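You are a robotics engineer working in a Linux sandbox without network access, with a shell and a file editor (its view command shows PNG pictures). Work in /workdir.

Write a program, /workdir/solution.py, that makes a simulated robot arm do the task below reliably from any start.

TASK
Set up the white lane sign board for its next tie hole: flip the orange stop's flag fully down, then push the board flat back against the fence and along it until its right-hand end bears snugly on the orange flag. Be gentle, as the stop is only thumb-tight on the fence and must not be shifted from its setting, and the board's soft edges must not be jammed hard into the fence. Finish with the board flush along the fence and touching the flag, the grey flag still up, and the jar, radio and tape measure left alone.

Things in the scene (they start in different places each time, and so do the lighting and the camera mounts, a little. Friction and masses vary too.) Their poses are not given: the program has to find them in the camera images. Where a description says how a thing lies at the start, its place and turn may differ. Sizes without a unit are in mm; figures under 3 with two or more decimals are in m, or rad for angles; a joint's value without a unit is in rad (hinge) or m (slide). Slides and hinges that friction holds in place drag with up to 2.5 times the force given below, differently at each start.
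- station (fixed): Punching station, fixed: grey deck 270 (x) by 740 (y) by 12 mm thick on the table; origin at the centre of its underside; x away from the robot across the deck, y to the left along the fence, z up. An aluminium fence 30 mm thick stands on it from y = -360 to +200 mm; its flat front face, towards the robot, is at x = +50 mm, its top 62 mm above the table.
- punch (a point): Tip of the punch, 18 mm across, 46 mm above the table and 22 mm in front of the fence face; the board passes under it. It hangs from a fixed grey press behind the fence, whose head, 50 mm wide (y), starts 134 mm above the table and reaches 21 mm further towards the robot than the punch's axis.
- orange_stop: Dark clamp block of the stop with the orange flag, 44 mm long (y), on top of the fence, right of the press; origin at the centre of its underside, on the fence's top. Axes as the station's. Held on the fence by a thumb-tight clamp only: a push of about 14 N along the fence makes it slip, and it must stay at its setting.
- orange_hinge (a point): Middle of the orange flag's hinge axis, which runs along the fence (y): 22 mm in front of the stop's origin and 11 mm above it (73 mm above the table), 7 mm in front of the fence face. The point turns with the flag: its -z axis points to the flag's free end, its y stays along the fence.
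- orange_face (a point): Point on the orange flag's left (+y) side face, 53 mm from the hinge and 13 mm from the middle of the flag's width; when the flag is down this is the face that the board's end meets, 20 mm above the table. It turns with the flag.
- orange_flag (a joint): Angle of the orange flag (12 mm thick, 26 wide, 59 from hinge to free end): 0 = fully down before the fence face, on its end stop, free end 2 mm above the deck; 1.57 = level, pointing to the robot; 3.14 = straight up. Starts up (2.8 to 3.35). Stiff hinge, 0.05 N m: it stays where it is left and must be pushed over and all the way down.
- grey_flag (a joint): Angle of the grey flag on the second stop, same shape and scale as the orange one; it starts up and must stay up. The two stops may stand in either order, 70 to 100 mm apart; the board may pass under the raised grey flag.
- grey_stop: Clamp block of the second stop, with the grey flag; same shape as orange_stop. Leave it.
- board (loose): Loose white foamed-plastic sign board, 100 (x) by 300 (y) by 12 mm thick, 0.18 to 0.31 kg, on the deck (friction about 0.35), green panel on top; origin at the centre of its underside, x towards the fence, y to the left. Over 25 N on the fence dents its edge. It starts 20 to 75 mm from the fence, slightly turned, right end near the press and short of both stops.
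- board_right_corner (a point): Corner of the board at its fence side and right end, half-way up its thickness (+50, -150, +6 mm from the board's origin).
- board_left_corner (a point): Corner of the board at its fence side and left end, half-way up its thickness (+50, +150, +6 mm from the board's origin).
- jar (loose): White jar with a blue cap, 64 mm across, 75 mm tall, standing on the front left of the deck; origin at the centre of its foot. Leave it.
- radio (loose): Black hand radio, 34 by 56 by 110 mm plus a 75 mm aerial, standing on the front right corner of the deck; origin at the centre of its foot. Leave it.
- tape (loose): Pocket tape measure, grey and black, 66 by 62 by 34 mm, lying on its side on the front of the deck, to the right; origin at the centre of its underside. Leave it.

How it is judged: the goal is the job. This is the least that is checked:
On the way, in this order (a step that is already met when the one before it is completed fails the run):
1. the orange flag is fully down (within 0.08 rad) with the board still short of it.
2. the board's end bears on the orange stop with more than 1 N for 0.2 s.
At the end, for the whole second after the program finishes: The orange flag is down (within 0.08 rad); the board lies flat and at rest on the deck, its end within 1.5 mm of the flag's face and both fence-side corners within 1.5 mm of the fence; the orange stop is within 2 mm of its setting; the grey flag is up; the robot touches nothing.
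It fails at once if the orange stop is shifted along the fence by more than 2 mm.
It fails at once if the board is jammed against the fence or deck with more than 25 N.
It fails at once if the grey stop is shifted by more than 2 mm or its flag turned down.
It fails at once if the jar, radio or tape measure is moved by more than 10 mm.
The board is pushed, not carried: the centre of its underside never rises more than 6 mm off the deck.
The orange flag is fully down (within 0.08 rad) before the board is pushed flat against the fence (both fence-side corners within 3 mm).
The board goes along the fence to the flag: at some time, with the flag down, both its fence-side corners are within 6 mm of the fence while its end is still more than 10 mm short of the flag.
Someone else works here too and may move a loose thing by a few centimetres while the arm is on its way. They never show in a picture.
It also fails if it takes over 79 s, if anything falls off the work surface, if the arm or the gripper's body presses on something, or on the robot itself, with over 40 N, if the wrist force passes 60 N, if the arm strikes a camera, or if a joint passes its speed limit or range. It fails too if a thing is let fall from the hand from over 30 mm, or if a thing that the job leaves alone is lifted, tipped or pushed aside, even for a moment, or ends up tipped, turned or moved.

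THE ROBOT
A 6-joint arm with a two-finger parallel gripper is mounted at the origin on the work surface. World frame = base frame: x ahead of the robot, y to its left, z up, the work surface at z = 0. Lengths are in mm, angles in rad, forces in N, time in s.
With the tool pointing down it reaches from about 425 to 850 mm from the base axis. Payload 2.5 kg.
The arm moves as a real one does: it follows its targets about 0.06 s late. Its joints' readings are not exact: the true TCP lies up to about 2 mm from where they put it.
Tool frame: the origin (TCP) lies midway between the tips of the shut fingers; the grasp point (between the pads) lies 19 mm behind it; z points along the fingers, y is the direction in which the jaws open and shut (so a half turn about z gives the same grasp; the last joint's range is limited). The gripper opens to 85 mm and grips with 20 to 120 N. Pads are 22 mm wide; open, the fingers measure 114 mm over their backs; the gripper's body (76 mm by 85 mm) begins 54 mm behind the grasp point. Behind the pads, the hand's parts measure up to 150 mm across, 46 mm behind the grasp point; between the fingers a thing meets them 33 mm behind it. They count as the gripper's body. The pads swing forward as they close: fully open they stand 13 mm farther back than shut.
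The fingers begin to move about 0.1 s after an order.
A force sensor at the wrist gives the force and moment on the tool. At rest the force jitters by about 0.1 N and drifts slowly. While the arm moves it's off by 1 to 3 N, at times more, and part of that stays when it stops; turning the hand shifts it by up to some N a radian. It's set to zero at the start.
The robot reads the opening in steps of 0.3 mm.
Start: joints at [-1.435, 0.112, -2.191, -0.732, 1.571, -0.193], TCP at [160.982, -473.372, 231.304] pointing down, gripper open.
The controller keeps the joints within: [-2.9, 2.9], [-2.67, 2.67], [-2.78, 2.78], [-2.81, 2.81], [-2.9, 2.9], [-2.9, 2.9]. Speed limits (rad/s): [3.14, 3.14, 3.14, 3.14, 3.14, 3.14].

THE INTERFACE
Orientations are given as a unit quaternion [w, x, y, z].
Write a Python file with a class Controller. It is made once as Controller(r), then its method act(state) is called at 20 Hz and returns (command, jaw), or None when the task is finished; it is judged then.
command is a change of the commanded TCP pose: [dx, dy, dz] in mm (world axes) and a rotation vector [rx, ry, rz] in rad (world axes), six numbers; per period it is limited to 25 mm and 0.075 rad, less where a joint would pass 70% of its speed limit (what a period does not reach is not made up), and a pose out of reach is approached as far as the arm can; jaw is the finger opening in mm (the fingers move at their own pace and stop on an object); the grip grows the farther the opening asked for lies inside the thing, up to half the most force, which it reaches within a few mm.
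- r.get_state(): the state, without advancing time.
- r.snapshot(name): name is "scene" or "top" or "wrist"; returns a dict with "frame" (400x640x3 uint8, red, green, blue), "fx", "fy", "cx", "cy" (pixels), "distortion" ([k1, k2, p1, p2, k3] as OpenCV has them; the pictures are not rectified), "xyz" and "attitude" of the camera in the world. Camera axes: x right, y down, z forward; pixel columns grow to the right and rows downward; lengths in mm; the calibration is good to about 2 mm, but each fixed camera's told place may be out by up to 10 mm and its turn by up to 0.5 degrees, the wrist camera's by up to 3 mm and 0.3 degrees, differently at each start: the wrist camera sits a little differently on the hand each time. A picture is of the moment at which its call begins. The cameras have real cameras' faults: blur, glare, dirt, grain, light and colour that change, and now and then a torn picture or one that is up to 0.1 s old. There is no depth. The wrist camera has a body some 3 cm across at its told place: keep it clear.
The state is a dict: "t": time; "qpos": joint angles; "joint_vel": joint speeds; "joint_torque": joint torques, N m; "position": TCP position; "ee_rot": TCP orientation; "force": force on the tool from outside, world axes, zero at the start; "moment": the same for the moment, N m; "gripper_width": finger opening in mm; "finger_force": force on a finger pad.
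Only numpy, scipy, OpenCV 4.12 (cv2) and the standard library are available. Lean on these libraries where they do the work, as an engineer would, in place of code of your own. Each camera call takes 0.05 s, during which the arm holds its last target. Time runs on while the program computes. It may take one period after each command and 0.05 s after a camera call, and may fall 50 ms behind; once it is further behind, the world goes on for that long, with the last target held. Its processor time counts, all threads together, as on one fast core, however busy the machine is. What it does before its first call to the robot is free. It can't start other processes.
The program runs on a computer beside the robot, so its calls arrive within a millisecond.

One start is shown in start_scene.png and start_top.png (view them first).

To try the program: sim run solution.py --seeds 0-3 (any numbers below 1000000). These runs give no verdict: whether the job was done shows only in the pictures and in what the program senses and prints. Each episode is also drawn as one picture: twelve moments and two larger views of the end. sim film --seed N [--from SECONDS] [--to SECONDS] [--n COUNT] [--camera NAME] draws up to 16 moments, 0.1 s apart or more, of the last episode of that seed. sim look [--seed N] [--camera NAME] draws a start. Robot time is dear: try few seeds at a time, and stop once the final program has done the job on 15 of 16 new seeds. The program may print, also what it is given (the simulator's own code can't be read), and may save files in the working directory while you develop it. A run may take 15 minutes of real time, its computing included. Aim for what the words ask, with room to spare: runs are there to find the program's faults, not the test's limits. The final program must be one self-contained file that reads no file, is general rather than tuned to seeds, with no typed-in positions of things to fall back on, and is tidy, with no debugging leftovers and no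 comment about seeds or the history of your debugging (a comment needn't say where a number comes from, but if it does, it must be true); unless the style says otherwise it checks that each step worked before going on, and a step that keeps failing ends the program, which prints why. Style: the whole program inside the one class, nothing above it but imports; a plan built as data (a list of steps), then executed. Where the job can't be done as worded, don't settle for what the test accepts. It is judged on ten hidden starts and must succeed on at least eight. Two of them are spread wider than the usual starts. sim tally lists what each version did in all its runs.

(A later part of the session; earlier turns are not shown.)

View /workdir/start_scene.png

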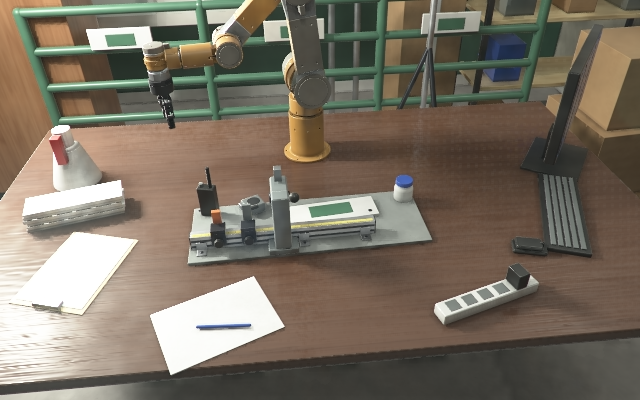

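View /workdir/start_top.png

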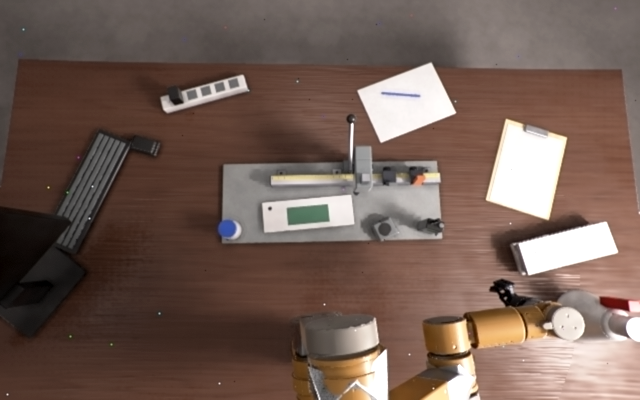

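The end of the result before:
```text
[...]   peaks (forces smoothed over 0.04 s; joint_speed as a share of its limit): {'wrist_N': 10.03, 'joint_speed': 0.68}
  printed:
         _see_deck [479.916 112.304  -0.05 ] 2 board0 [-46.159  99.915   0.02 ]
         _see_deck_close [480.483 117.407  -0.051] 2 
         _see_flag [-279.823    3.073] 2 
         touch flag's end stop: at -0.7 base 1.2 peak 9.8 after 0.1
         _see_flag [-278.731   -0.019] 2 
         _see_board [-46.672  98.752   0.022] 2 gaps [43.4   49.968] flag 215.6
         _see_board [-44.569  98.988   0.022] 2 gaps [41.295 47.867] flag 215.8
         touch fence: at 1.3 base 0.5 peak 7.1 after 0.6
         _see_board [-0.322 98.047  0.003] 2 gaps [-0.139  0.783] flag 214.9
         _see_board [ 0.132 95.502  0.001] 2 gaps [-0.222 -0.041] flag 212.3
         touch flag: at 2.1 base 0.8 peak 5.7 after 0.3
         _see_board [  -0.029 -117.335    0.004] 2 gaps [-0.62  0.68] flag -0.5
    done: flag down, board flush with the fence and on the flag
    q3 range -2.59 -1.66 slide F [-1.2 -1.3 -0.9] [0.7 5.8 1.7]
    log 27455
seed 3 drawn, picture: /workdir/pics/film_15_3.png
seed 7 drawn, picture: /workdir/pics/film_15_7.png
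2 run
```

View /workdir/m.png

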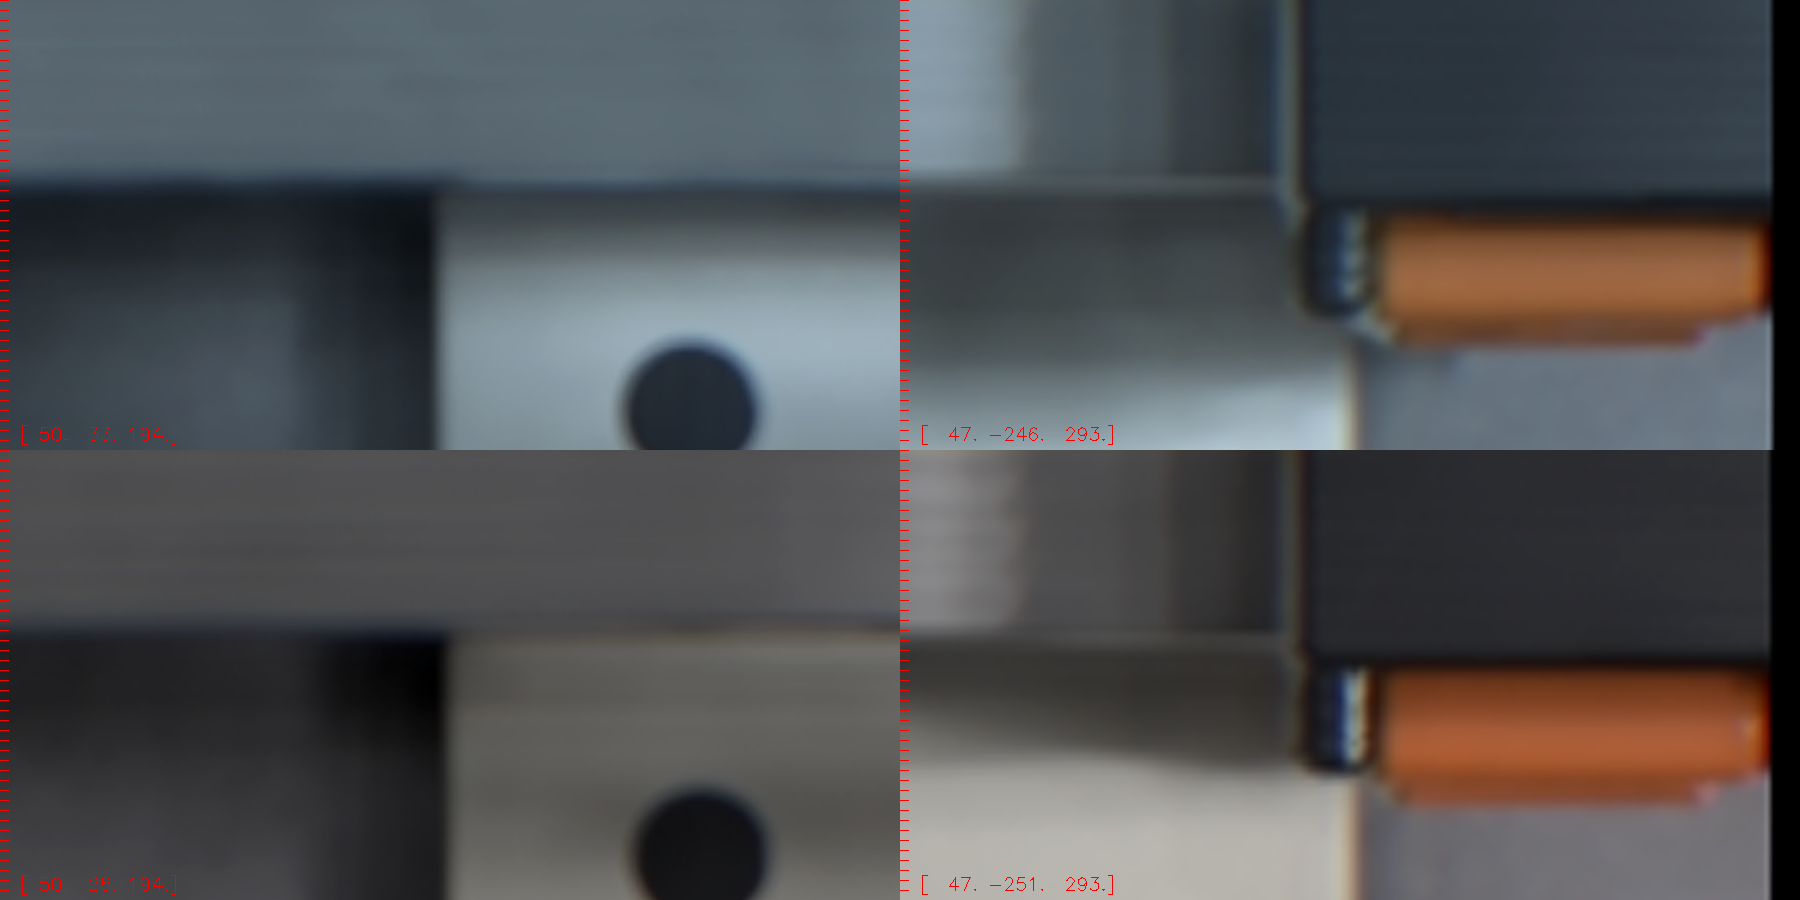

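```bash
cd /workdir; sim film --seed 6 --from 6 --to 14 --n 4 --camera scene; sim film --seed 6 --from 6 --to 14 --n 4 --camera top; python3 - <<'E'
from pl import *
for tag in (28665,29661,27455):
    log,shots,t,F,P,E=plot(tag)
    V=np.abs([l['joint_vel'] for l in log]); i=V.max(1).argmax(); print(t[i],log[i]['step'],V[i].round(1))
    m=np.array([l['step']=='flip flag' for l in log])&(t>8); print('flip track y',E[m,1].min().round(1),E[m,1].max().round(1),'F',F[m].min(0).round(1),F[m].max(0).round(1))
E
ls -t pics | head -3
```

```text
picture: /workdir/pics/part_0_6.png
picture: /workdir/pics/part_1_6.png
17.5333 check flag [0.1 0.7 0.5 1.8 0.4 0.2]
flip track y -2.7 0.6 F [-12.2  -2.   -2.2] [3.  2.2 3.7]
17.9 check flag [0.1 0.7 0.4 1.7 0.4 0.2]
flip track y -2.4 0.8 F [-12.8  -1.8  -2.7] [3.3 1.9 3.5]
16.7417 check flag [0.2 1.1 0.3 2.1 0.4 0.1]
flip track y -1.9 0.3 F [-9.8 -1.3 -1.2] [1.9 1.3 3. ]
part_1_6.png
part_0_6.png
film_15_7.png
```

View /workdir/pics/part_0_6.png

View /workdir/pics/part_1_6.png

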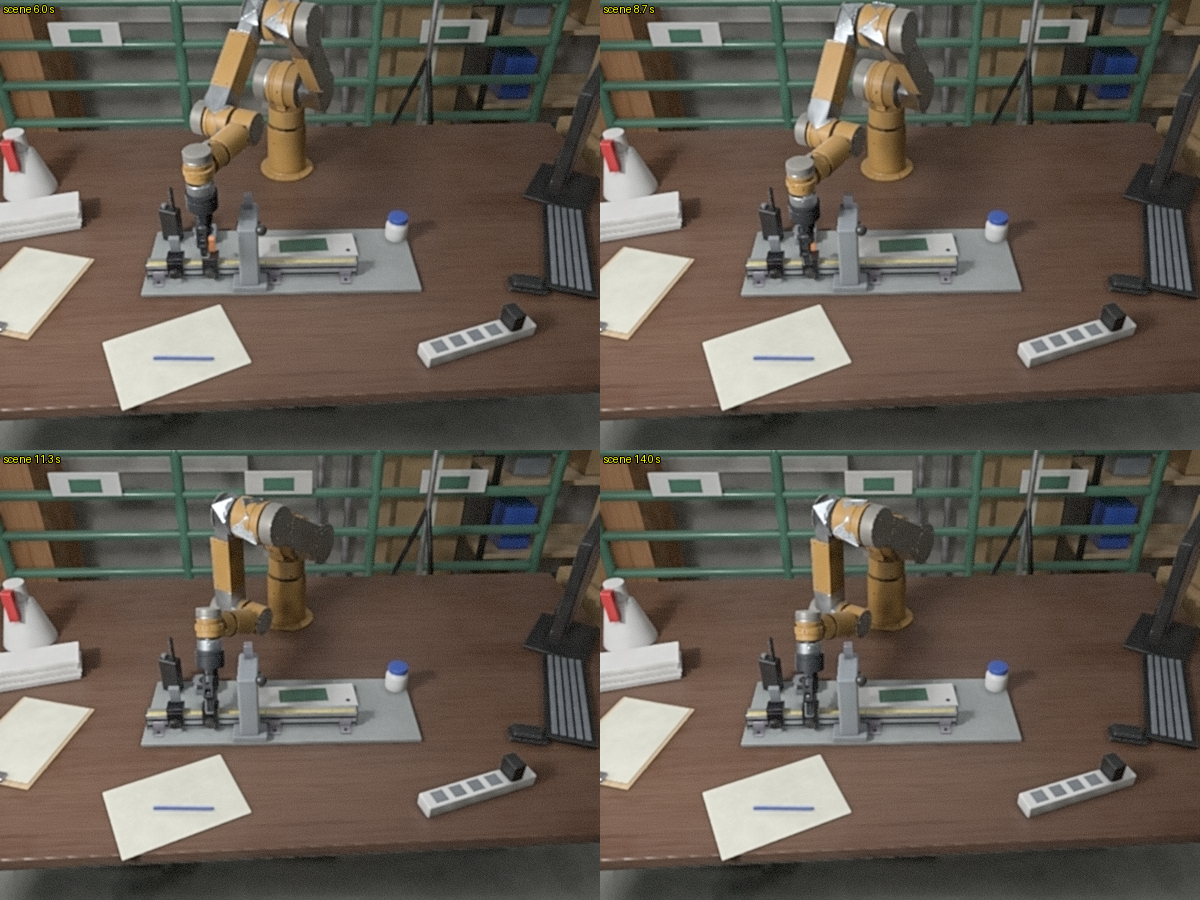

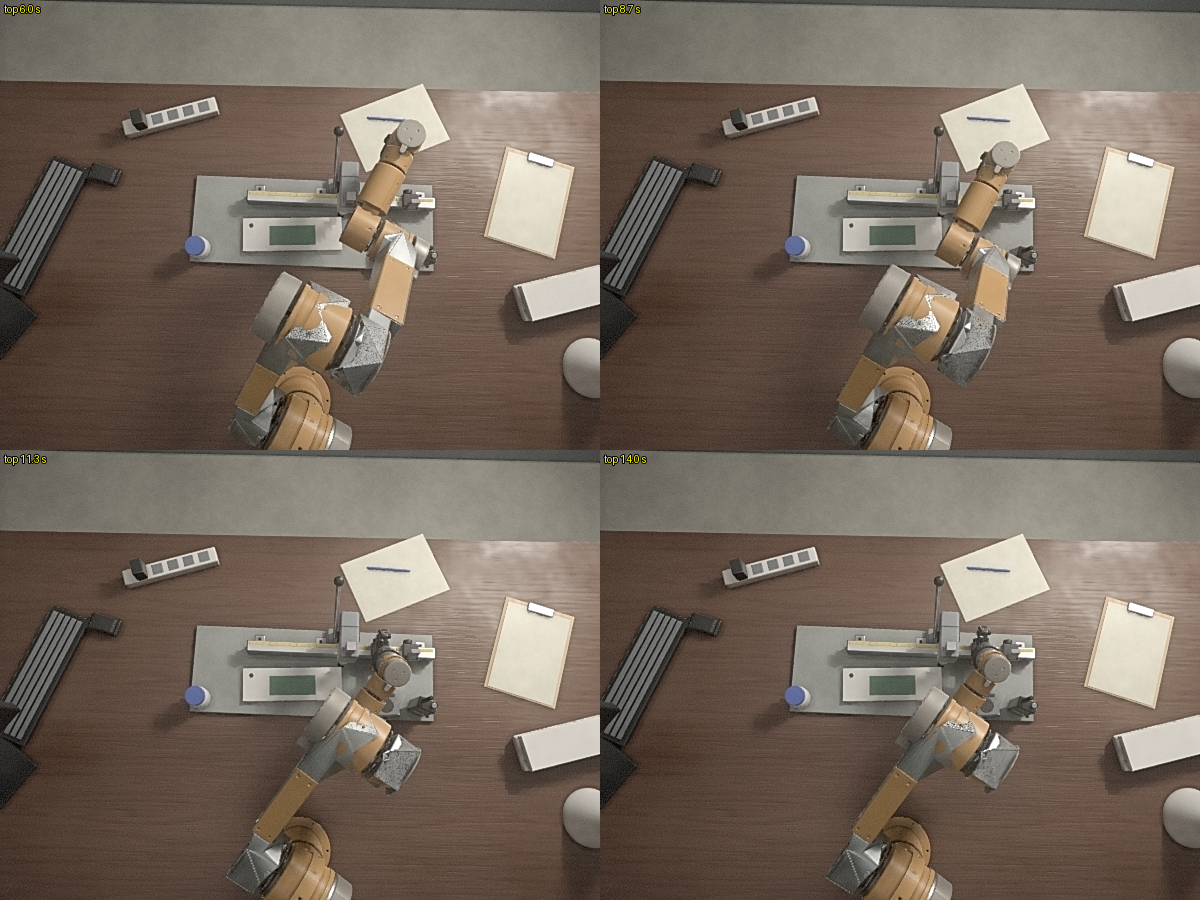

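```bash
cd /workdir; python3 - <<'E'
from ed import *
rep('''        if state["t"] > self.TIME_LIMIT:
            print("stopped: out of time")
            return None
''','')
between("                yield from action()","    # ------------------------------------------------------------------ steps",'''                for command in action():
                    yield command
                    if self.state["t"] > self.TIME_LIMIT:
                        raise RuntimeError("out of time")
                index += 1
            except RuntimeError as reason:
                failures[name] += 1
                print(f"step '{name}' failed: {reason}")
                yield from self._rise(self.VIEW_Z)
                if failures[name] == self.TRIES or self.state["t"] > self.TIME_LIMIT:
                    print(f"stopped at step '{name}' after {failures[name]} failure(s): {reason}")
                    return
                index = names.index(resume)
        print(f"done: flag at {self.flag_angle:.2f} rad, board borne on it, "
              f"corners {self._gaps_to_fence().round(1)} mm from the fence")

''')
rep("TRIES, TIME_LIMIT = 3, 76.0","TRIES, TIME_LIMIT = 3, 75.5")
rep("self.station = None                     # world x, y, yaw","self.station = np.zeros(3)              # world x, y, yaw; set by the first step")
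rep("TURNING, ACCELERATION = 1.1, 900.0","TURNING, ACCELERATION = 1.1, 750.0")
rep("if self.hinge is None:","if self.hinge is None or self.flag_angle > 1.0:     # a raised flag shows its y best")
rep("self._touch([0.0, -1.0, 0.0]","self._touch([0.14, -0.99, 0.0]")
rep("(425.0, 850.0), (-250.0, 250.0)","(350.0, 850.0), (-280.0, 280.0)")
rep("        yield from self._rise(160.0)\n","        yield from self._rise(self.ABOVE_FLAGS_Z)\n")
rep("above[2] = 150.0","above[2] = self.ABOVE_FLAGS_Z")
rep("    # Where the TCP goes to look (x, y), its heights (travel, view) and the fingertips' (hover, push).","    # Where the TCP goes to look (x, y), its heights, and the fingertips' heights beside the board.")
rep("    TRAVEL_Z, VIEW_Z, HOVER_Z, PUSH_Z = 290.0, 220.0, 36.0, 15.5","    TRAVEL_Z, VIEW_Z, ABOVE_FLAGS_Z = 290.0, 220.0, 155.0\n    HOVER_Z, PUSH_Z = 36.0, 15.5")
rep("        end = self.TOUCH_WINDOW / 30.0\n","        end = self.TOUCH_WINDOW / self.FLIP_RADII[0]\n")
rep("[0.0, np.pi], [29.0, 44.0])","[0.0, np.pi], self.FLIP_RADII)")
rep("    SLIDE_YAW =","    FLIP_RADII = (29.0, 44.0)                   # fingertip to hinge with the flag down and up\n    SLIDE_YAW =")
rep("attitude = self._attitude(lean=self._reach_lean([x - self.PAD_HALF_WIDE, y, 0.0]))","attitude = self._attitude(lean=min(self._reach_lean([x - self.PAD_HALF_WIDE, y, 0.0]), 0.0))")
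rep("        self.jaw = self.OPEN\n        yield from self._move([*self.BOARD_VIEW, self.VIEW_Z]","        self.jaw = self.OPEN\n        yield from self._move([*self.BOARD_VIEW, self.VIEW_Z]")
save()
E
cat > stale_tail.py <<'E'

Base2=Controller
class Controller(Base2):
    once=True
    def _push_to_fence(s):
        if s.once: s.once=False; s.board=s.board+[32,-15,0.05]
        yield from super()._push_to_fence()
E
cat dbg.py stale_tail.py > stale.py; sim run stale.py --seeds 8; sim run dbg.py --seeds 9-12 | grep -v "^    [0-9]"
```

```text
seed 8: ran (69.63 s, 1.73 s of it while the program computed)
  peaks (forces smoothed over 0.04 s; joint_speed as a share of its limit): {'wrist_N': 12.48, 'joint_speed': 0.51}
  printed:
    0.0 find station
         _see_deck [501.333 -25.293   0.055] 2 board0 [-49.45   70.767   0.017]
    0.5 go to stops
         _see_deck_close [502.966 -15.972   0.056] 2 
    3.8 find flag
         _see_flag [-193.542    2.928] 2 
    4.8 flip flag
         touch flag's end stop: at -0.1 base 3.3 peak 12.1 after 0.4
    15.4 check flag
         _see_flag [-192.454    6.262] 3 
    step 'check flag' failed: the flag stands at 6.26 rad
    18.1 find flag
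         _see_flag [-192.461   -0.015] 2 
    19.1 flip flag
         touch flag's end stop: at -0.3 base 0.1 peak 8.9 after 0.1
    27.2 check flag
         _see_flag [-192.871   -0.015] 3 
    30.0 go to board
    32.9 find board
         _see_board [-49.383  69.202   0.016] 2 gaps [47.028 51.752] flag 98.6
    34.6 push to fence
         _see_board [-47.789  69.027   0.016] 2 gaps [45.346 50.246] flag 98.5
    step 'push to fence' failed: the board has been moved
    39.0 find board
         _see_board [-49.345  69.179   0.016] 2 gaps [47.025 51.678] flag 98.6
    40.6 push to fence
         _see_board [-47.693  69.005   0.016] 2 gaps [45.307 50.092] flag 98.4
         touch fence: at 1.8 base -0.1 peak 6.2 after -0.3
    50.8 check at fence
         _see_board [ 0.243 68.305 -0.   ] 2 gaps [-0.192 -0.294] flag 97.7
    53.5 slide to flag
         _see_board [-0.203 67.446  0.001] 2 gaps [0.102 0.304] flag 96.9
         touch flag: at 5.3 base 0.7 peak 5.6 after 0.1
    65.6 check at flag
         _see_board [  0.208 -32.819   0.   ] 2 gaps [-0.253 -0.163] flag -3.4
    done: flag at -0.02 rad, board borne on it, corners [-0.3 -0.2] mm from the fence
    q3 range -2.66 -1.73 slide F [-2.  -1.5 -1.2] [1.8 5.4 2.2]
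    log 29266
seed 8 drawn, picture: /workdir/pics/film_16_8.png
1 run
seed 9: ran (52.23 s, 1.43 s of it while the program computed)
  peaks (forces smoothed over 0.04 s; joint_speed as a share of its limit): {'wrist_N': 10.99, 'joint_speed': 0.61}
  printed:
         _see_deck [483.257 117.286   0.051] 2 board0 [-53.993  64.689  -0.035]
         _see_deck_close [472.97  113.244   0.057] 2 
         _see_flag [-184.788    3.31 ] 2 
         touch flag's end stop: at 2.2 base 2.1 peak 10.6 after 0.4
         _see_flag [-184.795   -0.002] 2 
         _see_board [-53.324  63.476  -0.037] 2 gaps [58.86  47.855] flag 85.3
         _see_board [-52.285  63.491  -0.037] 2 gaps [57.831 46.807] flag 85.3
         touch fence: at 0.6 base 1.1 peak 7.6 after 0.3
         _see_board [ 0.279 65.14   0.001] 2 gaps [-0.387 -0.17 ] flag 86.9
         _see_board [-0.946 64.524 -0.002] 2 gaps [1.236 0.657] flag 86.3
         touch flag: at 3.4 base 1.4 peak 5.9 after 0.9
         _see_board [  0.228 -25.084  -0.   ] 2 gaps [-0.194 -0.262] flag -3.3
    done: flag at -0.00 rad, board borne on it, corners [-0.2 -0.3] mm from the fence
    q3 range -2.66 -1.89 slide F [-2.4 -0.8 -1.1] [0.9 5.5 1.2]
    log 31004
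seed 10: ran (52.84 s, 1.44 s of it while the program computed)
  peaks (forces smoothed over 0.04 s; joint_speed as a share of its limit): {'wrist_N': 11.82, 'joint_speed': 0.49}
  printed:
         _see_deck [476.22  -62.924  -0.073] 2 board0 [-36.279  64.689  -0.057]
         _see_deck_close [483.474 -66.507  -0.068] 2 
         _see_flag [-269.548    3.25 ] 3 
         touch flag's end stop: at -1.5 base 2.6 peak 11.2 after 0.4
         _see_flag [-268.156   -0.035] 2 
         _see_fence [479.736 -66.274  -0.068] 2 
         _see_board [-36.049  68.091  -0.057] 2 gaps [44.611 27.647] flag 174.6
         _see_board [-35.209  67.15   -0.057] 2 gaps [43.805 26.775] flag 173.7
         touch fence: at 2.7 base 0.6 peak 7.1 after 0.2
         _see_board [ 0.549 71.243  0.001] 2 gaps [-0.663 -0.435] flag 177.8
         _see_board [ 1.527 72.344  0.002] 2 gaps [-1.823 -1.23 ] flag 178.9
         touch flag: at 3.6 base 0.8 peak 5.4 after -0.4
         _see_board [   0.569 -105.145    0.001] 2 gaps [-0.674 -0.463] flag 1.4
    done: flag at -0.03 rad, board borne on it, corners [-0.7 -0.5] mm from the fence
    q3 range -2.66 -1.63 slide F [-2.4 -1.6 -1.3] [0.8 5.3 1.8]
    log 28942
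seed 11: ran (52.43 s, 1.43 s of it while the program computed)
  peaks (forces smoothed over 0.04 s; joint_speed as a share of its limit): {'wrist_N': 12.93, 'joint_speed': 0.49}
  printed:
         _see_deck [564.165 -45.995  -0.093] 2 board0 [-42.04   89.914   0.05 ]
         _see_deck_close [574.696 -43.54   -0.094] 2 
         _see_flag [-184.994    2.981] 2 
         touch flag's end stop: at 2.4 base 4.3 peak 13.0 after 0.2
         _see_flag [-183.921   -0.004] 2 
         _see_board [-40.117  83.41    0.047] 2 gaps [33.144 47.2  ] flag 105.3
         _see_board [-38.943  83.869   0.047] 2 gaps [31.936 46.062] flag 105.8
         touch fence: at 3.3 base 0.5 peak 6.9 after -0.1
         _see_board [ 0.089 81.004 -0.003] 2 gaps [ 0.292 -0.47 ] flag 102.9
         _see_board [ 0.22  80.36  -0.005] 2 gaps [ 0.503 -0.941] flag 102.3
         touch flag: at 4.8 base 0.7 peak 5.5 after -0.1
         _see_board [ -0.224 -26.719  -0.002] 2 gaps [ 0.5   -0.052] flag -4.8
    done: flag at -0.00 rad, board borne on it, corners [ 0.5 -0.1] mm from the fence
    q3 range -2.45 -1.5 slide F [-1.7 -1.5 -1.1] [1.  5.5 1.7]
    log 30194
seed 12: ran (51.96 s, 1.56 s of it while the program computed)
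  peaks (forces smoothed over 0.04 s; joint_speed as a share of its limit): {'wrist_N': 11.38, 'joint_speed': 0.51}
  printed:
         _see_deck [466.636  -4.927  -0.069] 2 board0 [-48.541  77.599  -0.039]
         _see_deck_close [469.464 -11.341  -0.065] 2 
         _see_flag [-274.875    2.959] 2 
         touch flag's end stop: at -0.3 base 2.5 peak 11.2 after 0.3
         _see_flag [-273.137    0.001] 2 
         _see_board [-49.283  78.314  -0.039] 2 gaps [55.106 43.534] flag 190.1
         _see_board [-47.066  77.179  -0.038] 3 gaps [52.813 41.391] flag 189.0
         touch fence: at -0.3 base 1.2 peak 7.9 after 0.5
         _see_board [-0.491 80.116 -0.   ] 2 gaps [0.514 0.469] flag 191.9
         _see_board [-1.231 77.862 -0.   ] 2 gaps [1.302 1.16 ] flag 189.7
         touch flag: at 0.9 base 1.4 peak 5.9 after 0.1
         _see_board [  -0.518 -111.475    0.   ] 2 gaps [0.509 0.526] flag 0.3
    done: flag at 0.00 rad, board borne on it, corners [0.5 0.5] mm from the fence
    q3 range -2.68 -1.81 slide F [-2.6 -1.9 -1.2] [1.1 5.7 2.1]
    log 29898
seed 9 drawn, picture: /workdir/pics/film_20_9.png
seed 10 drawn, picture: /workdir/pics/film_20_10.png
seed 11 drawn, picture: /workdir/pics/film_20_11.png
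seed 12 drawn, picture: /workdir/pics/film_20_12.png
4 run
```

```bash
cd /workdir; python3 - <<'E'
from ed import *
rep('''        fit = min((least_squares(misfit, [self.FLAG_VIEW[1], angle], loss="soft_l1", x_scale=[1.0, 0.02])
''','''        bounds = ([self.FENCE_Y[0], -0.3], [0.0, 3.7])
        fit = min((least_squares(misfit, [self.FLAG_VIEW[1], angle], bounds=bounds, loss="soft_l1", x_scale=[1.0, 0.02])
''')
rep("travel < 2 * self.TOUCH_WINDOW","travel < self.TOUCH_TRAVEL")
rep("    TOUCH_WINDOW = 8.0                          # a hard contact is sought this far around its expected place\n","    TOUCH_WINDOW, TOUCH_TRAVEL = 8.0, 21.0      # creep from this far before an expected contact, at most this far\n")
rep("Creeps through the touch window until","Creeps on until")
save()
E
python3 - <<'E'
from t import *
for f in sorted(glob.glob('d/run_*')):
    log,shots=pickle.load(open(f,'rb')); o=[]
    for tt,step,name,s,S,h,r in shots:
        if name=='_see_flag':
            c=Controller(Rb()); c.station=S; o.append(c._see_flag(s))
    print(f,*o)
E
cat solution.py
```

```text
d/run_27455.pkl [-279.84     3.073] [-278.716   -0.018]
d/run_28665.pkl [-190.803    3.385] [-187.911   -0.04 ]
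d/run_28942.pkl [-269.564    3.25 ] [-269.532    3.25 ] [-268.221   -0.038]
d/run_29070.pkl [-286.645    3.26 ] [-285.675    0.012]
d/run_29202.pkl [-275.262    3.209] [-274.067   -0.037]
d/run_29266.pkl [-193.479    2.929] [-192.625   -0.023] [-192.283   -0.019] [-192.466   -0.015] [-193.057   -0.012] [-192.813   -0.017]
d/run_29628.pkl [-265.734    2.846] [-263.74     0.026]
d/run_29661.pkl [-193.532    3.384] [-191.574   -0.011]
d/run_29898.pkl [-274.915    2.958] [-273.111    0.003]
d/run_30194.pkl [-185.006    2.981] [-183.886   -0.005]
d/run_30821.pkl [-274.922    3.276] [-273.488   -0.056]
d/run_31004.pkl [-184.757    3.309] [-184.895   -0.003]
d/run_32046.pkl [-284.694    3.161] [-283.11    -0.051]
import itertools

import cv2
import numpy as np
from scipy.optimize import least_squares
from scipy.spatial.transform import Rotation
from scipy.stats import siegelslopes


class Controller:
    """Flips the orange flag down, then pushes the board to the fence and along it to the flag.

    Places are in the station's frame (x towards the fence, y to the left, z up) unless they are
    called world. Units: mm, rad, N, s. Whatever moves the arm is a generator of commands, and a
    step that fails raises RuntimeError with the reason.
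    """

    # Station. A rectangle is (centre x, half x, half y, +1 if lighter than its surround, else -1).
    DECK_Z = 12.0
    DECK_RECTANGLES = [(0.0, 135.0, 370.0, 1)]
    FENCE_X, FENCE_Z, FENCE_Y = 50.0, 62.0, (-360.0, 200.0)
    SCALE_X, SCALE_WIDTH = 72.0, 10.0           # yellow scale on top of the fence
    HINGE_X, HINGE_Z = 43.0, 73.0
    FLAG_HALF_THICK, FLAG_HALF_WIDE, FLAG_REACH = 6.0, 13.0, (-5.0, 59.0)

    # Board: its outline and its green panel.
    BOARD_Z, BOARD_HALF_X, BOARD_HALF_Y = 24.0, 50.0, 150.0
    BOARD_RECTANGLES = [(0.0, 50.0, 150.0, 1), (-4.0, 30.0, 70.0, -1)]

    # Hand.
    OPEN, SHUT = 85.0, 0.0
    PAD_HALF_WIDE, PAD_THICK, OPEN_SETBACK = 11.0, 8.0, 13.0
    FLIP_YAW = -np.pi / 2                       # jaws across the fence, camera away from the press
    FLIP_LEAN = np.radians(25)                  # keeps the idle finger above the stop's clamp
    FLIP_RADII = (29.0, 44.0)                   # fingertip to hinge with the flag down and up
    SLIDE_YAW = np.radians(6)                   # the pad's robot-side corner leads
    SLIDE_TRAIL = np.radians(16)                # lifts the ledge on the finger's back clear of the board
    REACH, HAND_LENGTH = (415.0, 830.0), 330.0  # outside this ring the hand leans to spare the elbow
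    PRESS_CLEAR_Y = 0.0                         # left of this the low wrist camera misses the press

    # Where the TCP goes to look (x, y), its heights, and the fingertips' heights beside the board.
    FLAG_VIEW, BOARD_VIEW = (15.0, -250.0), (-35.0, 70.0)
    TRAVEL_Z, VIEW_Z, ABOVE_FLAGS_Z = 290.0, 220.0, 155.0
    HOVER_Z, PUSH_Z = 36.0, 15.5

    # Motion and touch.
    PERIOD = 0.05
    FAST, CAREFUL, PUSHING, LANDING, CREEP = 320.0, 70.0, 65.0, 22.0, 3.5
    TURNING, ACCELERATION = 1.1, 750.0
    BUMP_FORCE, LANDING_FORCE = 10.0, 4.0
    FLAG_FORCE, FENCE_FORCE, STOP_FORCE = 8.0, 6.0, 4.0
    TOUCH_WINDOW, TOUCH_TRAVEL = 8.0, 21.0      # creep from this far before an expected contact, at most this far
    LANDING_GAP = 18.0

    # Checks.
    FLAG_DOWN, FLUSH, MOVED = 0.06, 1.5, 10.0
    TRIES, TIME_LIMIT = 3, 75.5

    def __init__(self, r):
        self.robot = r
        self.state = r.get_state()
        self.jaw = self.OPEN
        self._adopt_measured_pose()
        self.station = np.zeros(3)              # world x, y, yaw; set by the first step
        self.hinge = None                       # world position of the orange flag's hinge
        self.flag_angle = None
        self.board = None                       # x, y, yaw
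        self.plan = [
            # name, action, step to resume at after a failure
            ("find station", self._find_station, "find station"),
            ("go to stops", self._go_to_stops, "find station"),
            ("find flag", self._find_flag, "find flag"),
            ("flip flag", self._flip_flag, "find flag"),
            ("check flag", self._check_flag, "find flag"),
            ("go to board", self._go_to_board, "go to board"),
            ("find board", self._find_board, "find board"),
            ("push to fence", self._push_to_fence, "find board"),
            ("check at fence", self._check_at_fence, "find board"),
            ("slide to flag", self._slide_to_flag, "find board"),
            ("check at flag", self._check_at_flag, "find board"),
        ]
        self.commands = self._execute()

    def act(self, state):
        self.state = state
        return next(self.commands, None)

    def _execute(self):
        names = [name for name, _, _ in self.plan]
        failures = dict.fromkeys(names, 0)
        index = 0
        while index < len(self.plan):
            name, action, resume = self.plan[index]
            try:
                for command in action():
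                    yield command
                    if self.state["t"] > self.TIME_LIMIT:
                        raise RuntimeError("out of time")
                index += 1
            except RuntimeError as reason:
                failures[name] += 1
                print(f"step '{name}' failed: {reason}")
                yield from self._rise(self.VIEW_Z)
                if failures[name] == self.TRIES or self.state["t"] > self.TIME_LIMIT:
                    print(f"stopped at step '{name}' after {failures[name]} failure(s): {reason}")
                    return
                index = names.index(resume)
        print(f"done: flag at {self.flag_angle:.2f} rad, board borne on it, "
              f"corners {self._gaps_to_fence().round(1)} mm from the fence")

    # ------------------------------------------------------------------ steps

    def _find_station(self):
        self.station = yield from self._measure("top", self._see_deck, (3.0, 3.0, 0.01))

    def _go_to_stops(self):
        yield from self._move([*self.FLAG_VIEW, self.TRAVEL_Z], self._attitude(self.FLIP_YAW), self.FAST)
        yield from self._move([*self.FLAG_VIEW, self.VIEW_Z], self._attitude(self.FLIP_YAW), self.FAST)
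        yield from self._settle()
        self.station = yield from self._measure("wrist", self._see_deck_close, (2.0, 2.0, 0.01))

    def _find_flag(self):
        yield from self._rise(self.ABOVE_FLAGS_Z)
        yield from self._move([*self.FLAG_VIEW, self.VIEW_Z], self._attitude(self.FLIP_YAW), self.FAST)
        yield from self._settle()
        self.station = yield from self._measure("wrist", self._see_fence, (1.5, 1.5, 0.006))
        flag_y, self.flag_angle = yield from self._measure("wrist", self._see_flag, (1.5, 0.03))
        if self.hinge is None or self.flag_angle > 1.0:     # a raised flag shows its y best
            self.hinge = self._to_world([self.HINGE_X, flag_y, self.HINGE_Z])

    def _flip_flag(self):
        """Wipes the flag round its hinge with the robot-side finger of the open hand.

        The rest of the hand then stays over the fence, away from the radio and the tape measure.
        """
        start = self.flag_angle + 0.4
        above, attitude = self._flip_pose(start)
        above[2] = self.ABOVE_FLAGS_Z
        yield from self._move(above, attitude, self.FAST)
        yield from self._settle()
        yield from self._move(*self._flip_pose(start), self.CAREFUL, self.BUMP_FORCE)
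        end = self.TOUCH_WINDOW / self.FLIP_RADII[0]
        angles = start + (end - start) * self._ramp(0.6 + 1.1 * abs(start - end))
        yield from self._follow([self._flip_pose(angle) for angle in angles], self.BUMP_FORCE)
        yield from self._touch([1.0, 0.0, 0.0], self.FLAG_FORCE, "flag's end stop")

    def _check_flag(self):
        yield from self._find_flag()
        if self.flag_angle > self.FLAG_DOWN:
            raise RuntimeError(f"the flag stands at {self.flag_angle:.2f} rad")

    def _go_to_board(self):
        yield from self._rise(self.TRAVEL_Z)
        yield from self._move([*self.BOARD_VIEW, self.TRAVEL_Z], self._attitude(), self.FAST)

    def _find_board(self):
        yield from self._rise(self.FENCE_Z)
        self.jaw = self.OPEN
        yield from self._move([*self.BOARD_VIEW, self.VIEW_Z], self._attitude(), self.FAST)
        yield from self._settle()
        self.station = yield from self._measure("wrist", self._see_fence, (0.7, 1.0, 0.003))
        self.board = yield from self._measure("wrist", self._see_board, (0.7, 1.5, 0.004))

    def _push_to_fence(self):
        """Pushes the long edge with both open fingers, which squares the board to the fence."""
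        x, y, yaw = self.board
        if max(self._gaps_to_fence()) > 6.0 and self._gap_to_flag() < 10.0:
            raise RuntimeError("the board is not short of the flag")
        push_y = max(y, self.PRESS_CLEAR_Y)
        span = self.OPEN / 2 + 2 * self.PAD_THICK
        edge = min(x - self.BOARD_HALF_X / np.cos(yaw) - (push_y + side - y) * np.tan(yaw)
                   for side in (-span, span))
        yield from self._land(*self._push_pose(edge - self.LANDING_GAP, push_y), self.OPEN)
        flush = self.FENCE_X - 2 * self.BOARD_HALF_X
        yield from self._move(*self._push_pose(flush - self.TOUCH_WINDOW, push_y), self.PUSHING, self.BUMP_FORCE)
        yield from self._touch([1.0, 0.0, 0.0], self.FENCE_FORCE, "fence")

    def _check_at_fence(self):
        yield from self._find_board()
        if max(self._gaps_to_fence()) > self.FLUSH:
            raise RuntimeError(f"the corners are {self._gaps_to_fence().round(1)} mm off the fence")

    def _slide_to_flag(self):
        """Pushes the left end with the shut fingers.

        Pushing on the robot's side of the middle turns the leading corner into the fence. Once the
        trailing corner has the fence behind it, the fingers drift inwards and their friction holds
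        that corner to the fence too.
        """
        x, drift = self.FENCE_X - self.BOARD_HALF_X - 18.0, 3.0
        start_y = self.board[1] + self.BOARD_HALF_Y
        end_y = start_y - self._gap_to_flag()
        first_y, last_y = max(start_y, end_y) + self.LANDING_GAP, end_y + self.TOUCH_WINDOW
        yield from self._land(*self._slide_pose(x, first_y), self.SHUT)
        ys = first_y + (last_y - first_y) * self._ramp(1.5 * (first_y - last_y) / self.PUSHING)
        backed_y = min(start_y, self.FENCE_Y[1])
        xs = x + drift * np.clip((backed_y - ys) / max(backed_y - last_y, 30.0), 0.0, 1.0)
        yield from self._follow([self._slide_pose(*point) for point in zip(xs, ys)], self.BUMP_FORCE)
        yield from self._touch([0.14, -0.99, 0.0], self.STOP_FORCE, "flag")

    def _check_at_flag(self):
        yield from self._check_at_fence()
        if abs(self._gap_to_flag()) > self.MOVED:
            raise RuntimeError(f"the board's end is {self._gap_to_flag():.1f} mm from the flag")

    # ------------------------------------------------------------------ parts of steps

    def _land(self, place, attitude, jaw):
        """Lowers the fingers beside the board, after a last look to see that it has not been moved."""
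        self.jaw = jaw
        hover = np.add(place, [0.0, 0.0, self.HOVER_Z - self.PUSH_Z])
        yield from self._move(hover + [0.0, 0.0, 70.0], attitude, self.FAST)
        yield from self._move(hover, attitude, 2 * self.CAREFUL, self.BUMP_FORCE)
        yield from self._settle()
        board = yield from self._measure("wrist", self._see_board, (1.5, 2.5, 0.015))
        if np.any(np.abs(board - self.board) > (self.MOVED / 2, self.MOVED, 0.04)):
            raise RuntimeError("the board has been moved")
        yield from self._move(place, attitude, self.LANDING, self.LANDING_FORCE)

    def _flip_pose(self, angle):
        """TCP place and attitude that put the working fingertip on the flag's back at this angle."""
        tip = self.PAD_THICK / 2
        radius = np.interp(angle, [0.0, np.pi], self.FLIP_RADII)
        contact = self._on_flag(self._flag_y(), angle, [[radius, self.FLAG_HALF_THICK + tip + 1.0, 0.0]])[0]
        lean = max(np.interp(angle, [1.2, 2.6], [self.FLIP_LEAN, 0.0]),
                   self._reach_lean(contact + [self.OPEN / 2, 0.0, 0.0]))
        attitude = self._attitude(self.FLIP_YAW, lean)
        return contact - attitude.apply([0.0, self.OPEN / 2 + tip, -self.OPEN_SETBACK - tip]), attitude

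    def _push_pose(self, x, y):
        """TCP place and attitude that put the open fingertips' fence-side edges at x, either side of y."""
        attitude = self._attitude(lean=min(self._reach_lean([x - self.PAD_HALF_WIDE, y, 0.0]), 0.0))
        return [x, y, self.PUSH_Z] - attitude.apply([self.PAD_HALF_WIDE, 0.0, -self.OPEN_SETBACK]), attitude

    def _slide_pose(self, x, y):
        """TCP place and attitude that put the shut fingertips' leading corner at (x, y)."""
        attitude = self._attitude(self.SLIDE_YAW, trail=self.SLIDE_TRAIL)
        z = (self.DECK_Z + self.BOARD_Z) / 2 + 1.0
        return [x, y, z] - attitude.apply([-self.PAD_HALF_WIDE, self.PAD_THICK, 0.0]), attitude

    def _reach_lean(self, place):
        """Lean that brings the wrist within comfortable reach when the TCP is at this place."""
        radius = np.hypot(*self._to_world(place)[:2])
        return np.clip((radius - np.clip(radius, *self.REACH)) / self.HAND_LENGTH, -0.4, 0.4)

    def _on_flag(self, y, angle, points):
        """Places of points given as (towards the free end, out of the flag's back, along the hinge)."""
        s, c = np.sin(angle), np.cos(angle)
        return np.dot(points, [[-s, 0, -c], [-c, 0, s], [0, 1, 0]]) + [self.HINGE_X, y, self.HINGE_Z]

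    def _flag_y(self):
        return self._to_station(self.hinge)[1]

    def _gaps_to_fence(self):
        x, _, yaw = self.board
        ends = np.array([-1.0, 1.0]) * self.BOARD_HALF_Y
        return self.FENCE_X - (x + self.BOARD_HALF_X * np.cos(yaw) - ends * np.sin(yaw))

    def _gap_to_flag(self):
        return self.board[1] - self.BOARD_HALF_Y - self._flag_y() - self.FLAG_HALF_WIDE

    # ------------------------------------------------------------------ frames

    def _heading(self):
        return Rotation.from_euler("z", self.station[2])

    def _to_world(self, points):
        return self._placed(self.station, points)

    def _to_station(self, point):
        return self._heading().inv().apply(point - np.append(self.station[:2], 0.0))

    def _here(self):
        return self._to_station(self.target)

    @staticmethod
    def _placed(pose, points):
        """Points of a body that lies at pose (x, y, yaw), in the frame that the pose is given in."""
        return np.dot(points, Rotation.from_euler("z", pose[2]).as_matrix().T) + [pose[0], pose[1], 0.0]

    @staticmethod
    def _attitude(yaw=0.0, lean=0.0, trail=0.0):
        """Tool pointing down and turned by yaw; its top leans towards the robot and trails to the left."""
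        return Rotation.from_euler("x", -trail) * Rotation.from_euler("xzy", [np.pi, yaw, -lean])

    # ------------------------------------------------------------------ motion

    def _adopt_measured_pose(self):
        self.target = np.array(self.state["position"], float)
        self.target_attitude = Rotation.from_quat(self.state["ee_rot"], scalar_first=True)

    def _wait(self, seconds):
        """Holds still and returns the mean force over the second half of the time."""
        forces = []
        for _ in range(round(seconds / self.PERIOD)):
            yield np.zeros(6), self.jaw
            forces.append(self.state["force"])
        return np.mean(forces[len(forces) // 2:], axis=0)

    def _settle(self):
        yield from self._wait(0.3)
        self._adopt_measured_pose()

    def _ramp(self, seconds):
        """Share of the way covered after each period, starting and ending at rest."""
        count = max(int(np.ceil(seconds / self.PERIOD)), 5)
        share = np.arange(1, count + 1) / count
        return share * share * (3 - 2 * share)

    def _command(self, position, attitude):
        """The command that takes the target to this world pose."""
        change = np.r_[position - self.target, (attitude * self.target_attitude.inv()).as_rotvec()]
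        self.target, self.target_attitude = position, attitude
        return change, self.jaw

    def _follow(self, poses, most_force=np.inf):
        """Goes through one pose a period; backs off and fails if the force passes most_force."""
        unloaded = np.array(self.state["force"])
        for index, (place, attitude) in enumerate(poses):
            yield self._command(self._to_world(place), self._heading() * attitude)
            load = np.linalg.norm(self.state["force"] - unloaded)
            if load > most_force:
                yield from self._follow(poses[max(index - 8, 0):index][::-2])
                raise RuntimeError(f"bumped into something with {load:.0f} N")

    def _move(self, place, attitude, speed, most_force=np.inf):
        """Straight move; speed is the peak speed."""
        start, start_attitude = self._here(), self._heading().inv() * self.target_attitude
        way, turn = place - start, (attitude * start_attitude.inv()).as_rotvec()
        length, angle = np.linalg.norm(way), np.linalg.norm(turn)
        seconds = max(1.5 * length / speed, 1.5 * angle / self.TURNING, np.sqrt(6 * length / self.ACCELERATION))
        yield from self._follow([(start + share * way, Rotation.from_rotvec(share * turn) * start_attitude)
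                                 for share in self._ramp(seconds)], most_force)

    def _shift(self, way, speed):
        yield from self._move(self._here() + way, self._heading().inv() * self.target_attitude, speed)

    def _rise(self, height):
        if self.target[2] < height - 5.0:
            yield from self._shift([0.0, 0.0, height - self.target[2]], self.FAST / 2)

    def _touch(self, direction, force, what):
        """Creeps on until something resists with this force, bears on it, backs off."""
        world_direction = self._heading().apply(direction)
        unloaded = yield from self._wait(0.3)
        load = travel = 0.0
        while load < force and travel < self.TOUCH_TRAVEL:
            stride = self.PERIOD * (self.CREEP if load < force / 2 else self.CREEP / 2.5)
            yield self._command(self.target + stride * world_direction, self.target_attitude)
            travel += stride
            load = np.dot(unloaded - self.state["force"], world_direction)
        held = yield from self._wait(0.5)
        yield from self._shift(np.multiply(direction, -9.0), self.CAREFUL / 2)
        if np.dot(unloaded - held, world_direction) < force / 2:
            raise RuntimeError(f"did not feel the {what}")

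    # ------------------------------------------------------------------ vision

    def _measure(self, camera, see, tolerance):
        """Takes pictures until two readings agree and returns their mean."""
        readings = []
        for _ in range(6):
            reading = see(self.robot.snapshot(camera))
            yield from self._wait(self.PERIOD)
            if reading is None:
                continue
            for earlier in readings:
                if np.all(np.abs(reading - earlier) < tolerance):
                    return (reading + earlier) / 2
            readings.append(reading)
        raise RuntimeError(f"no steady reading from the {camera} camera")

    @staticmethod
    def _project(shot, world):
        """Pixel (column, row) of each world point."""
        attitude = Rotation.from_quat(shot["attitude"], scalar_first=True)
        rays = np.dot(world - shot["xyz"], attitude.as_matrix())
        flat = rays[..., :2] / np.maximum(rays[..., 2:], 1.0)
        k1, k2, _, _, k3 = shot["distortion"]
        r2 = np.minimum(np.sum(flat * flat, axis=-1, keepdims=True), 2.0)
        flat = flat * (1 + r2 * (k1 + r2 * (k2 + r2 * k3)))
        return flat * [shot["fx"], shot["fy"]] + [shot["cx"], shot["cy"]]

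    def _sample(self, shot, image, world):
        """Image values at a grid of world points, NaN where the picture ends."""
        pixels = self._project(shot, world).astype(np.float32)
        return cv2.remap(image.astype(np.float32), pixels, None, cv2.INTER_LINEAR, borderValue=np.nan)

    @staticmethod
    def _grid(xs, ys, z):
        return np.stack(np.broadcast_arrays(xs[:, None], ys[None, :], z), axis=-1)

    @staticmethod
    def _colours(shot):
        return cv2.split(cv2.GaussianBlur(shot["frame"].astype(np.float32), (0, 0), 0.8))

    @staticmethod
    def _outline(rectangles, spacing):
        """Points along the rectangles' sides, and normals that point to the lighter side."""
        points, normals = [], []
        for (centre, half_x, half_y, polarity), side in itertools.product(rectangles, (-1, 1)):
            for y in np.arange(spacing - half_y, half_y - spacing / 2, spacing):
                points.append((centre + side * half_x, y, 0.0))
                normals.append((-side * polarity, 0.0, 0.0))
            for x in np.arange(spacing - half_x, half_x - spacing / 2, spacing):
                points.append((centre + x, side * half_y, 0.0))
                normals.append((0.0, -side * polarity, 0.0))
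        return np.array(points), np.array(normals)

    def _find_outline(self, shot, rectangles, z, frame, x_range, y_range, most_yaw, cell):
        """Pose (x, y, yaw) in the given frame of a flat outline at height z, sought within the ranges."""
        grey = np.mean(self._colours(shot), axis=0)
        points, normals = self._outline(rectangles, cell)

        # Search: correlate the outline's normals with the edges of the picture laid flat.
        half_x, half_y, _ = np.abs(points).max(axis=0) + 2 * cell
        half_x, half_y = half_x + most_yaw * half_y, half_y + most_yaw * half_x
        xs = np.arange(x_range[0] - half_x, x_range[1] + half_x, cell)
        ys = np.arange(y_range[0] - half_y, y_range[1] + half_y, cell)
        flat = np.log(self._sample(shot, grey, self._placed(frame, self._grid(xs, ys, z))) + 15.0)
        edges = np.nan_to_num(np.dstack(np.gradient(flat)))
        edges = cv2.GaussianBlur(edges / (np.linalg.norm(edges, axis=2, keepdims=True) + 0.05), (0, 0), 0.8)
        best = -np.inf
        for yaw in np.arange(-most_yaw, most_yaw + 0.01, 0.02):
            cells = np.rint(self._placed((0, 0, yaw), points)[:, :2] / cell).astype(int)
            corner = cells.min(axis=0)
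            template = np.zeros((*(np.ptp(cells, axis=0) + 1), 2), np.float32)
            template[tuple((cells - corner).T)] = self._placed((0, 0, yaw), normals)[:, :2]
            _, score, _, (column, row) = cv2.minMaxLoc(cv2.matchTemplate(edges, template, cv2.TM_CCORR))
            if score > best:
                best, pose = score, np.array([xs[row - corner[0]], ys[column - corner[1]], yaw])

        # Refine: fit the outline to the strongest edge near each of its points.
        for reach in (2.5 * cell, 1.5 * cell):
            steps = np.linspace(-reach, reach, 41)
            origins, across = self._placed(pose, points + [0, 0, z]), self._placed((0, 0, pose[2]), normals)
            probes = origins[:, None] + steps[:, None] * across[:, None]
            profiles = self._sample(shot, grey, self._placed(frame, probes))
            slopes = np.nan_to_num(np.gradient(profiles, axis=1))
            peaks = np.maximum(slopes - 0.6 * slopes.max(axis=1, keepdims=True), 0.0)
            clear = (profiles[:, -1] > 1.08 * profiles[:, 0] + 2.0) & (peaks.sum(axis=1) > 0)
            if clear.sum() < 30:
                return None
            offsets = peaks[clear] @ steps / peaks[clear].sum(axis=1)
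            found = origins[clear] + offsets[:, None] * across[clear]

            def misfit(p):
                """p: pose, and a small change of size that absorbs the error of the camera's height."""
                errors = np.sum((self._placed(p, points[clear] * (1 + p[3])) - found) * across[clear], axis=1)
                return np.append(errors, 50.0 * p[3])

            fit = least_squares(misfit, np.append(pose, 0.0), loss="cauchy", f_scale=cell / 2,
                                x_scale=[1.0, 1.0, 0.01, 0.01])
            pose = fit.x[:3]
        long_sides, ends = np.abs(normals[clear][np.abs(fit.fun[:-1]) < 0.8 * cell]).sum(axis=0)[:2] * cell
        return pose if long_sides > 150.0 and ends > 40.0 else None

    def _see_deck(self, shot):
        """The station's world pose, sought wherever the arm can reach."""
        return self._find_outline(shot, self.DECK_RECTANGLES, self.DECK_Z, (0.0, 0.0, 0.0),
                                  (350.0, 850.0), (-280.0, 280.0), 0.36, 4.0)

    def _see_deck_close(self, shot):
        """The station's world pose, corrected from the part of the deck that is in view."""
        change = self._find_outline(shot, self.DECK_RECTANGLES, self.DECK_Z, self.station,
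                                    (-25.0, 25.0), (-25.0, 25.0), 0.02, 2.0)
        if change is None:
            return None
        return np.append(self._to_world([*change[:2], 0.0])[:2], self.station[2] + change[2])

    def _see_board(self, shot):
        return self._find_outline(shot, self.BOARD_RECTANGLES, self.BOARD_Z, self.station,
                                  (-120.0, 0.0), (-170.0, 200.0), 0.36, 2.0)

    def _see_fence(self, shot):
        """The station's world pose, corrected across the fence and in yaw from the yellow scale."""
        red, green, blue = self._colours(shot)
        yellow = (np.minimum(red, green) - blue - np.abs(red - green)) / (red + green + blue + 40.0)
        cell = 0.25
        xs, ys = self.SCALE_X + np.arange(-22.0, 22.0, cell), np.arange(*self.FENCE_Y, 2.0)
        flat = self._sample(shot, yellow, self._to_world(self._grid(xs, ys, self.FENCE_Z)))
        half = round(self.SCALE_WIDTH / 2 / cell)
        kernel = np.r_[-np.ones(half), np.ones(2 * half), -np.ones(half)] / (2 * half)
        ridge = np.nan_to_num(np.apply_along_axis(np.convolve, 0, flat, kernel, "valid"))
        centres = np.convolve(xs, np.abs(kernel) / 2, "valid")[ridge.argmax(axis=0)]
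        strength = ridge.max(axis=0)
        clear = strength > max(0.02, 0.4 * np.sort(strength)[-20])
        if clear.sum() < 25:
            return None
        line = siegelslopes(centres[clear], ys[clear])
        clear &= np.abs(np.polyval(line, ys) - centres) < 1.2
        if clear.sum() < 25:
            return None
        slope, intercept = np.polyfit(ys[clear], centres[clear], 1)
        origin = self._to_world([intercept - self.SCALE_X, slope * self.SCALE_X, 0.0])
        return np.array([origin[0], origin[1], self.station[2] - np.arctan(slope)])

    def _see_flag(self, shot):
        """The flag's y and angle, from fitting a box to the extent of its orange silhouette."""
        space = list(itertools.product((-25.0, 70.0), (self.FENCE_Y[0] + 20.0, -130.0), (self.DECK_Z, 135.0)))
        region = np.zeros(shot["frame"].shape[:2], np.uint8)
        cv2.fillConvexPoly(region, cv2.convexHull(self._project(shot, self._to_world(space)).astype(np.int32)), 1)
        red, green, blue = self._colours(shot)
        vivid = red - green - np.maximum(blue - green, 0.0)
        orange = vivid / (red + green + 20.0)
        column, row = cv2.minMaxLoc(cv2.blur(vivid, (7, 7)), region)[3]
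        background, peak = np.median(orange[region > 0]), cv2.blur(orange, (7, 7))[row, column]
        mask = cv2.morphologyEx(region * (orange > background + 0.5 * (peak - background)), cv2.MORPH_OPEN, None)
        if peak < background + 0.05 or not mask[row, column]:
            return None
        labels = cv2.connectedComponents(mask)[1]
        pixels = np.argwhere(labels == labels[row, column])[:, ::-1]
        bearings = np.linspace(0.0, 2 * np.pi, 24, endpoint=False)
        directions = np.array([np.cos(bearings), np.sin(bearings)])
        extent = (pixels @ directions).max(axis=0) + 0.5
        box = list(itertools.product(self.FLAG_REACH, (-self.FLAG_HALF_THICK, self.FLAG_HALF_THICK),
                                     (-self.FLAG_HALF_WIDE, self.FLAG_HALF_WIDE)))

        def misfit(flag):
            corners = self._project(shot, self._to_world(self._on_flag(*flag, box)))
            return (corners @ directions).max(axis=0) - extent

        bounds = ([self.FENCE_Y[0], -0.3], [0.0, 3.7])
        fit = min((least_squares(misfit, [self.FLAG_VIEW[1], angle], bounds=bounds, loss="soft_l1", x_scale=[1.0, 0.02])
                   for angle in (0.1, 1.0, 2.0, 3.0)), key=lambda result: result.cost)
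        return fit.x if np.median(np.abs(fit.fun)) < 4.0 else None
```

```bash
cd /workdir; python3 - <<'E'
from ed import *
rep("(-120.0, 0.0), (-170.0, 200.0)","(-140.0, 0.0), (-170.0, 200.0)")
rep("board borne on it, ","board against it, ")
rep('''        fit = min((least_squares(misfit, [self.FLAG_VIEW[1], angle], bounds=bounds, loss="soft_l1", x_scale=[1.0, 0.02])
                   for angle in (0.1, 1.0, 2.0, 3.0)), key=lambda result: result.cost)
''','''        fits = [least_squares(misfit, [self.FLAG_VIEW[1], angle], bounds=bounds, loss="soft_l1", x_scale=[1.0, 0.02])
                for angle in (0.1, 1.0, 2.0, 3.0)]
        fit = min(fits, key=lambda result: result.cost)
''')
save()
E
sim run solution.py --seeds 100-103; sim run solution.py --seeds 104-107
```

```text
seed 100: ran (52.52 s, 1.37 s of it while the program computed)
  peaks (forces smoothed over 0.04 s; joint_speed as a share of its limit): {'wrist_N': 10.76, 'joint_speed': 0.64}
  printed:
    done: flag at -0.03 rad, board against it, corners [-0.4  0.2] mm from the fence
seed 101: ran (53.64 s, 1.34 s of it while the program computed)
  peaks (forces smoothed over 0.04 s; joint_speed as a share of its limit): {'wrist_N': 11.2, 'joint_speed': 0.5}
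  printed:
    done: flag at -0.09 rad, board against it, corners [-0.4  0. ] mm from the fence
seed 102: ran (52.46 s, 1.36 s of it while the program computed)
  peaks (forces smoothed over 0.04 s; joint_speed as a share of its limit): {'wrist_N': 11.82, 'joint_speed': 0.44}
  printed:
    done: flag at -0.12 rad, board against it, corners [-1.7 -1.1] mm from the fence
seed 103: ran (53.57 s, 1.32 s of it while the program computed)
  peaks (forces smoothed over 0.04 s; joint_speed as a share of its limit): {'wrist_N': 12.07, 'joint_speed': 0.5}
  printed:
    done: flag at 0.00 rad, board against it, corners [-0.   0.2] mm from the fence
seed 100 drawn, picture: /workdir/pics/film_24_100.png
seed 101 drawn, picture: /workdir/pics/film_24_101.png
seed 102 drawn, picture: /workdir/pics/film_24_102.png
seed 103 drawn, picture: /workdir/pics/film_24_103.png
4 run
seed 104: ran (52.38 s, 1.43 s of it while the program computed)
  peaks (forces smoothed over 0.04 s; joint_speed as a share of its limit): {'wrist_N': 10.18, 'joint_speed': 0.59}
  printed:
    done: flag at -0.00 rad, board against it, corners [-0.2  0. ] mm from the fence
seed 105: ran (53.45 s, 1.35 s of it while the program computed)
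  peaks (forces smoothed over 0.04 s; joint_speed as a share of its limit): {'wrist_N': 12.07, 'joint_speed': 0.51}
  printed:
    done: flag at -0.08 rad, board against it, corners [-0.7  0.2] mm from the fence
seed 106: ran (51.75 s, 1.4 s of it while the program computed)
  peaks (forces smoothed over 0.04 s; joint_speed as a share of its limit): {'wrist_N': 11.76, 'joint_speed': 0.56}
  printed:
    done: flag at -0.01 rad, board against it, corners [-0.2  0.2] mm from the fence
seed 107: ran (51.48 s, 1.33 s of it while the program computed)
  peaks (forces smoothed over 0.04 s; joint_speed as a share of its limit): {'wrist_N': 12.6, 'joint_speed': 0.53}
  printed:
    done: flag at -0.04 rad, board against it, corners [-0.2  0.3] mm from the fence
seed 104 drawn, picture: /workdir/pics/film_28_104.png
seed 105 drawn, picture: /workdir/pics/film_28_105.png
seed 106 drawn, picture: /workdir/pics/film_28_106.png
seed 107 drawn, picture: /workdir/pics/film_28_107.png
4 run
```

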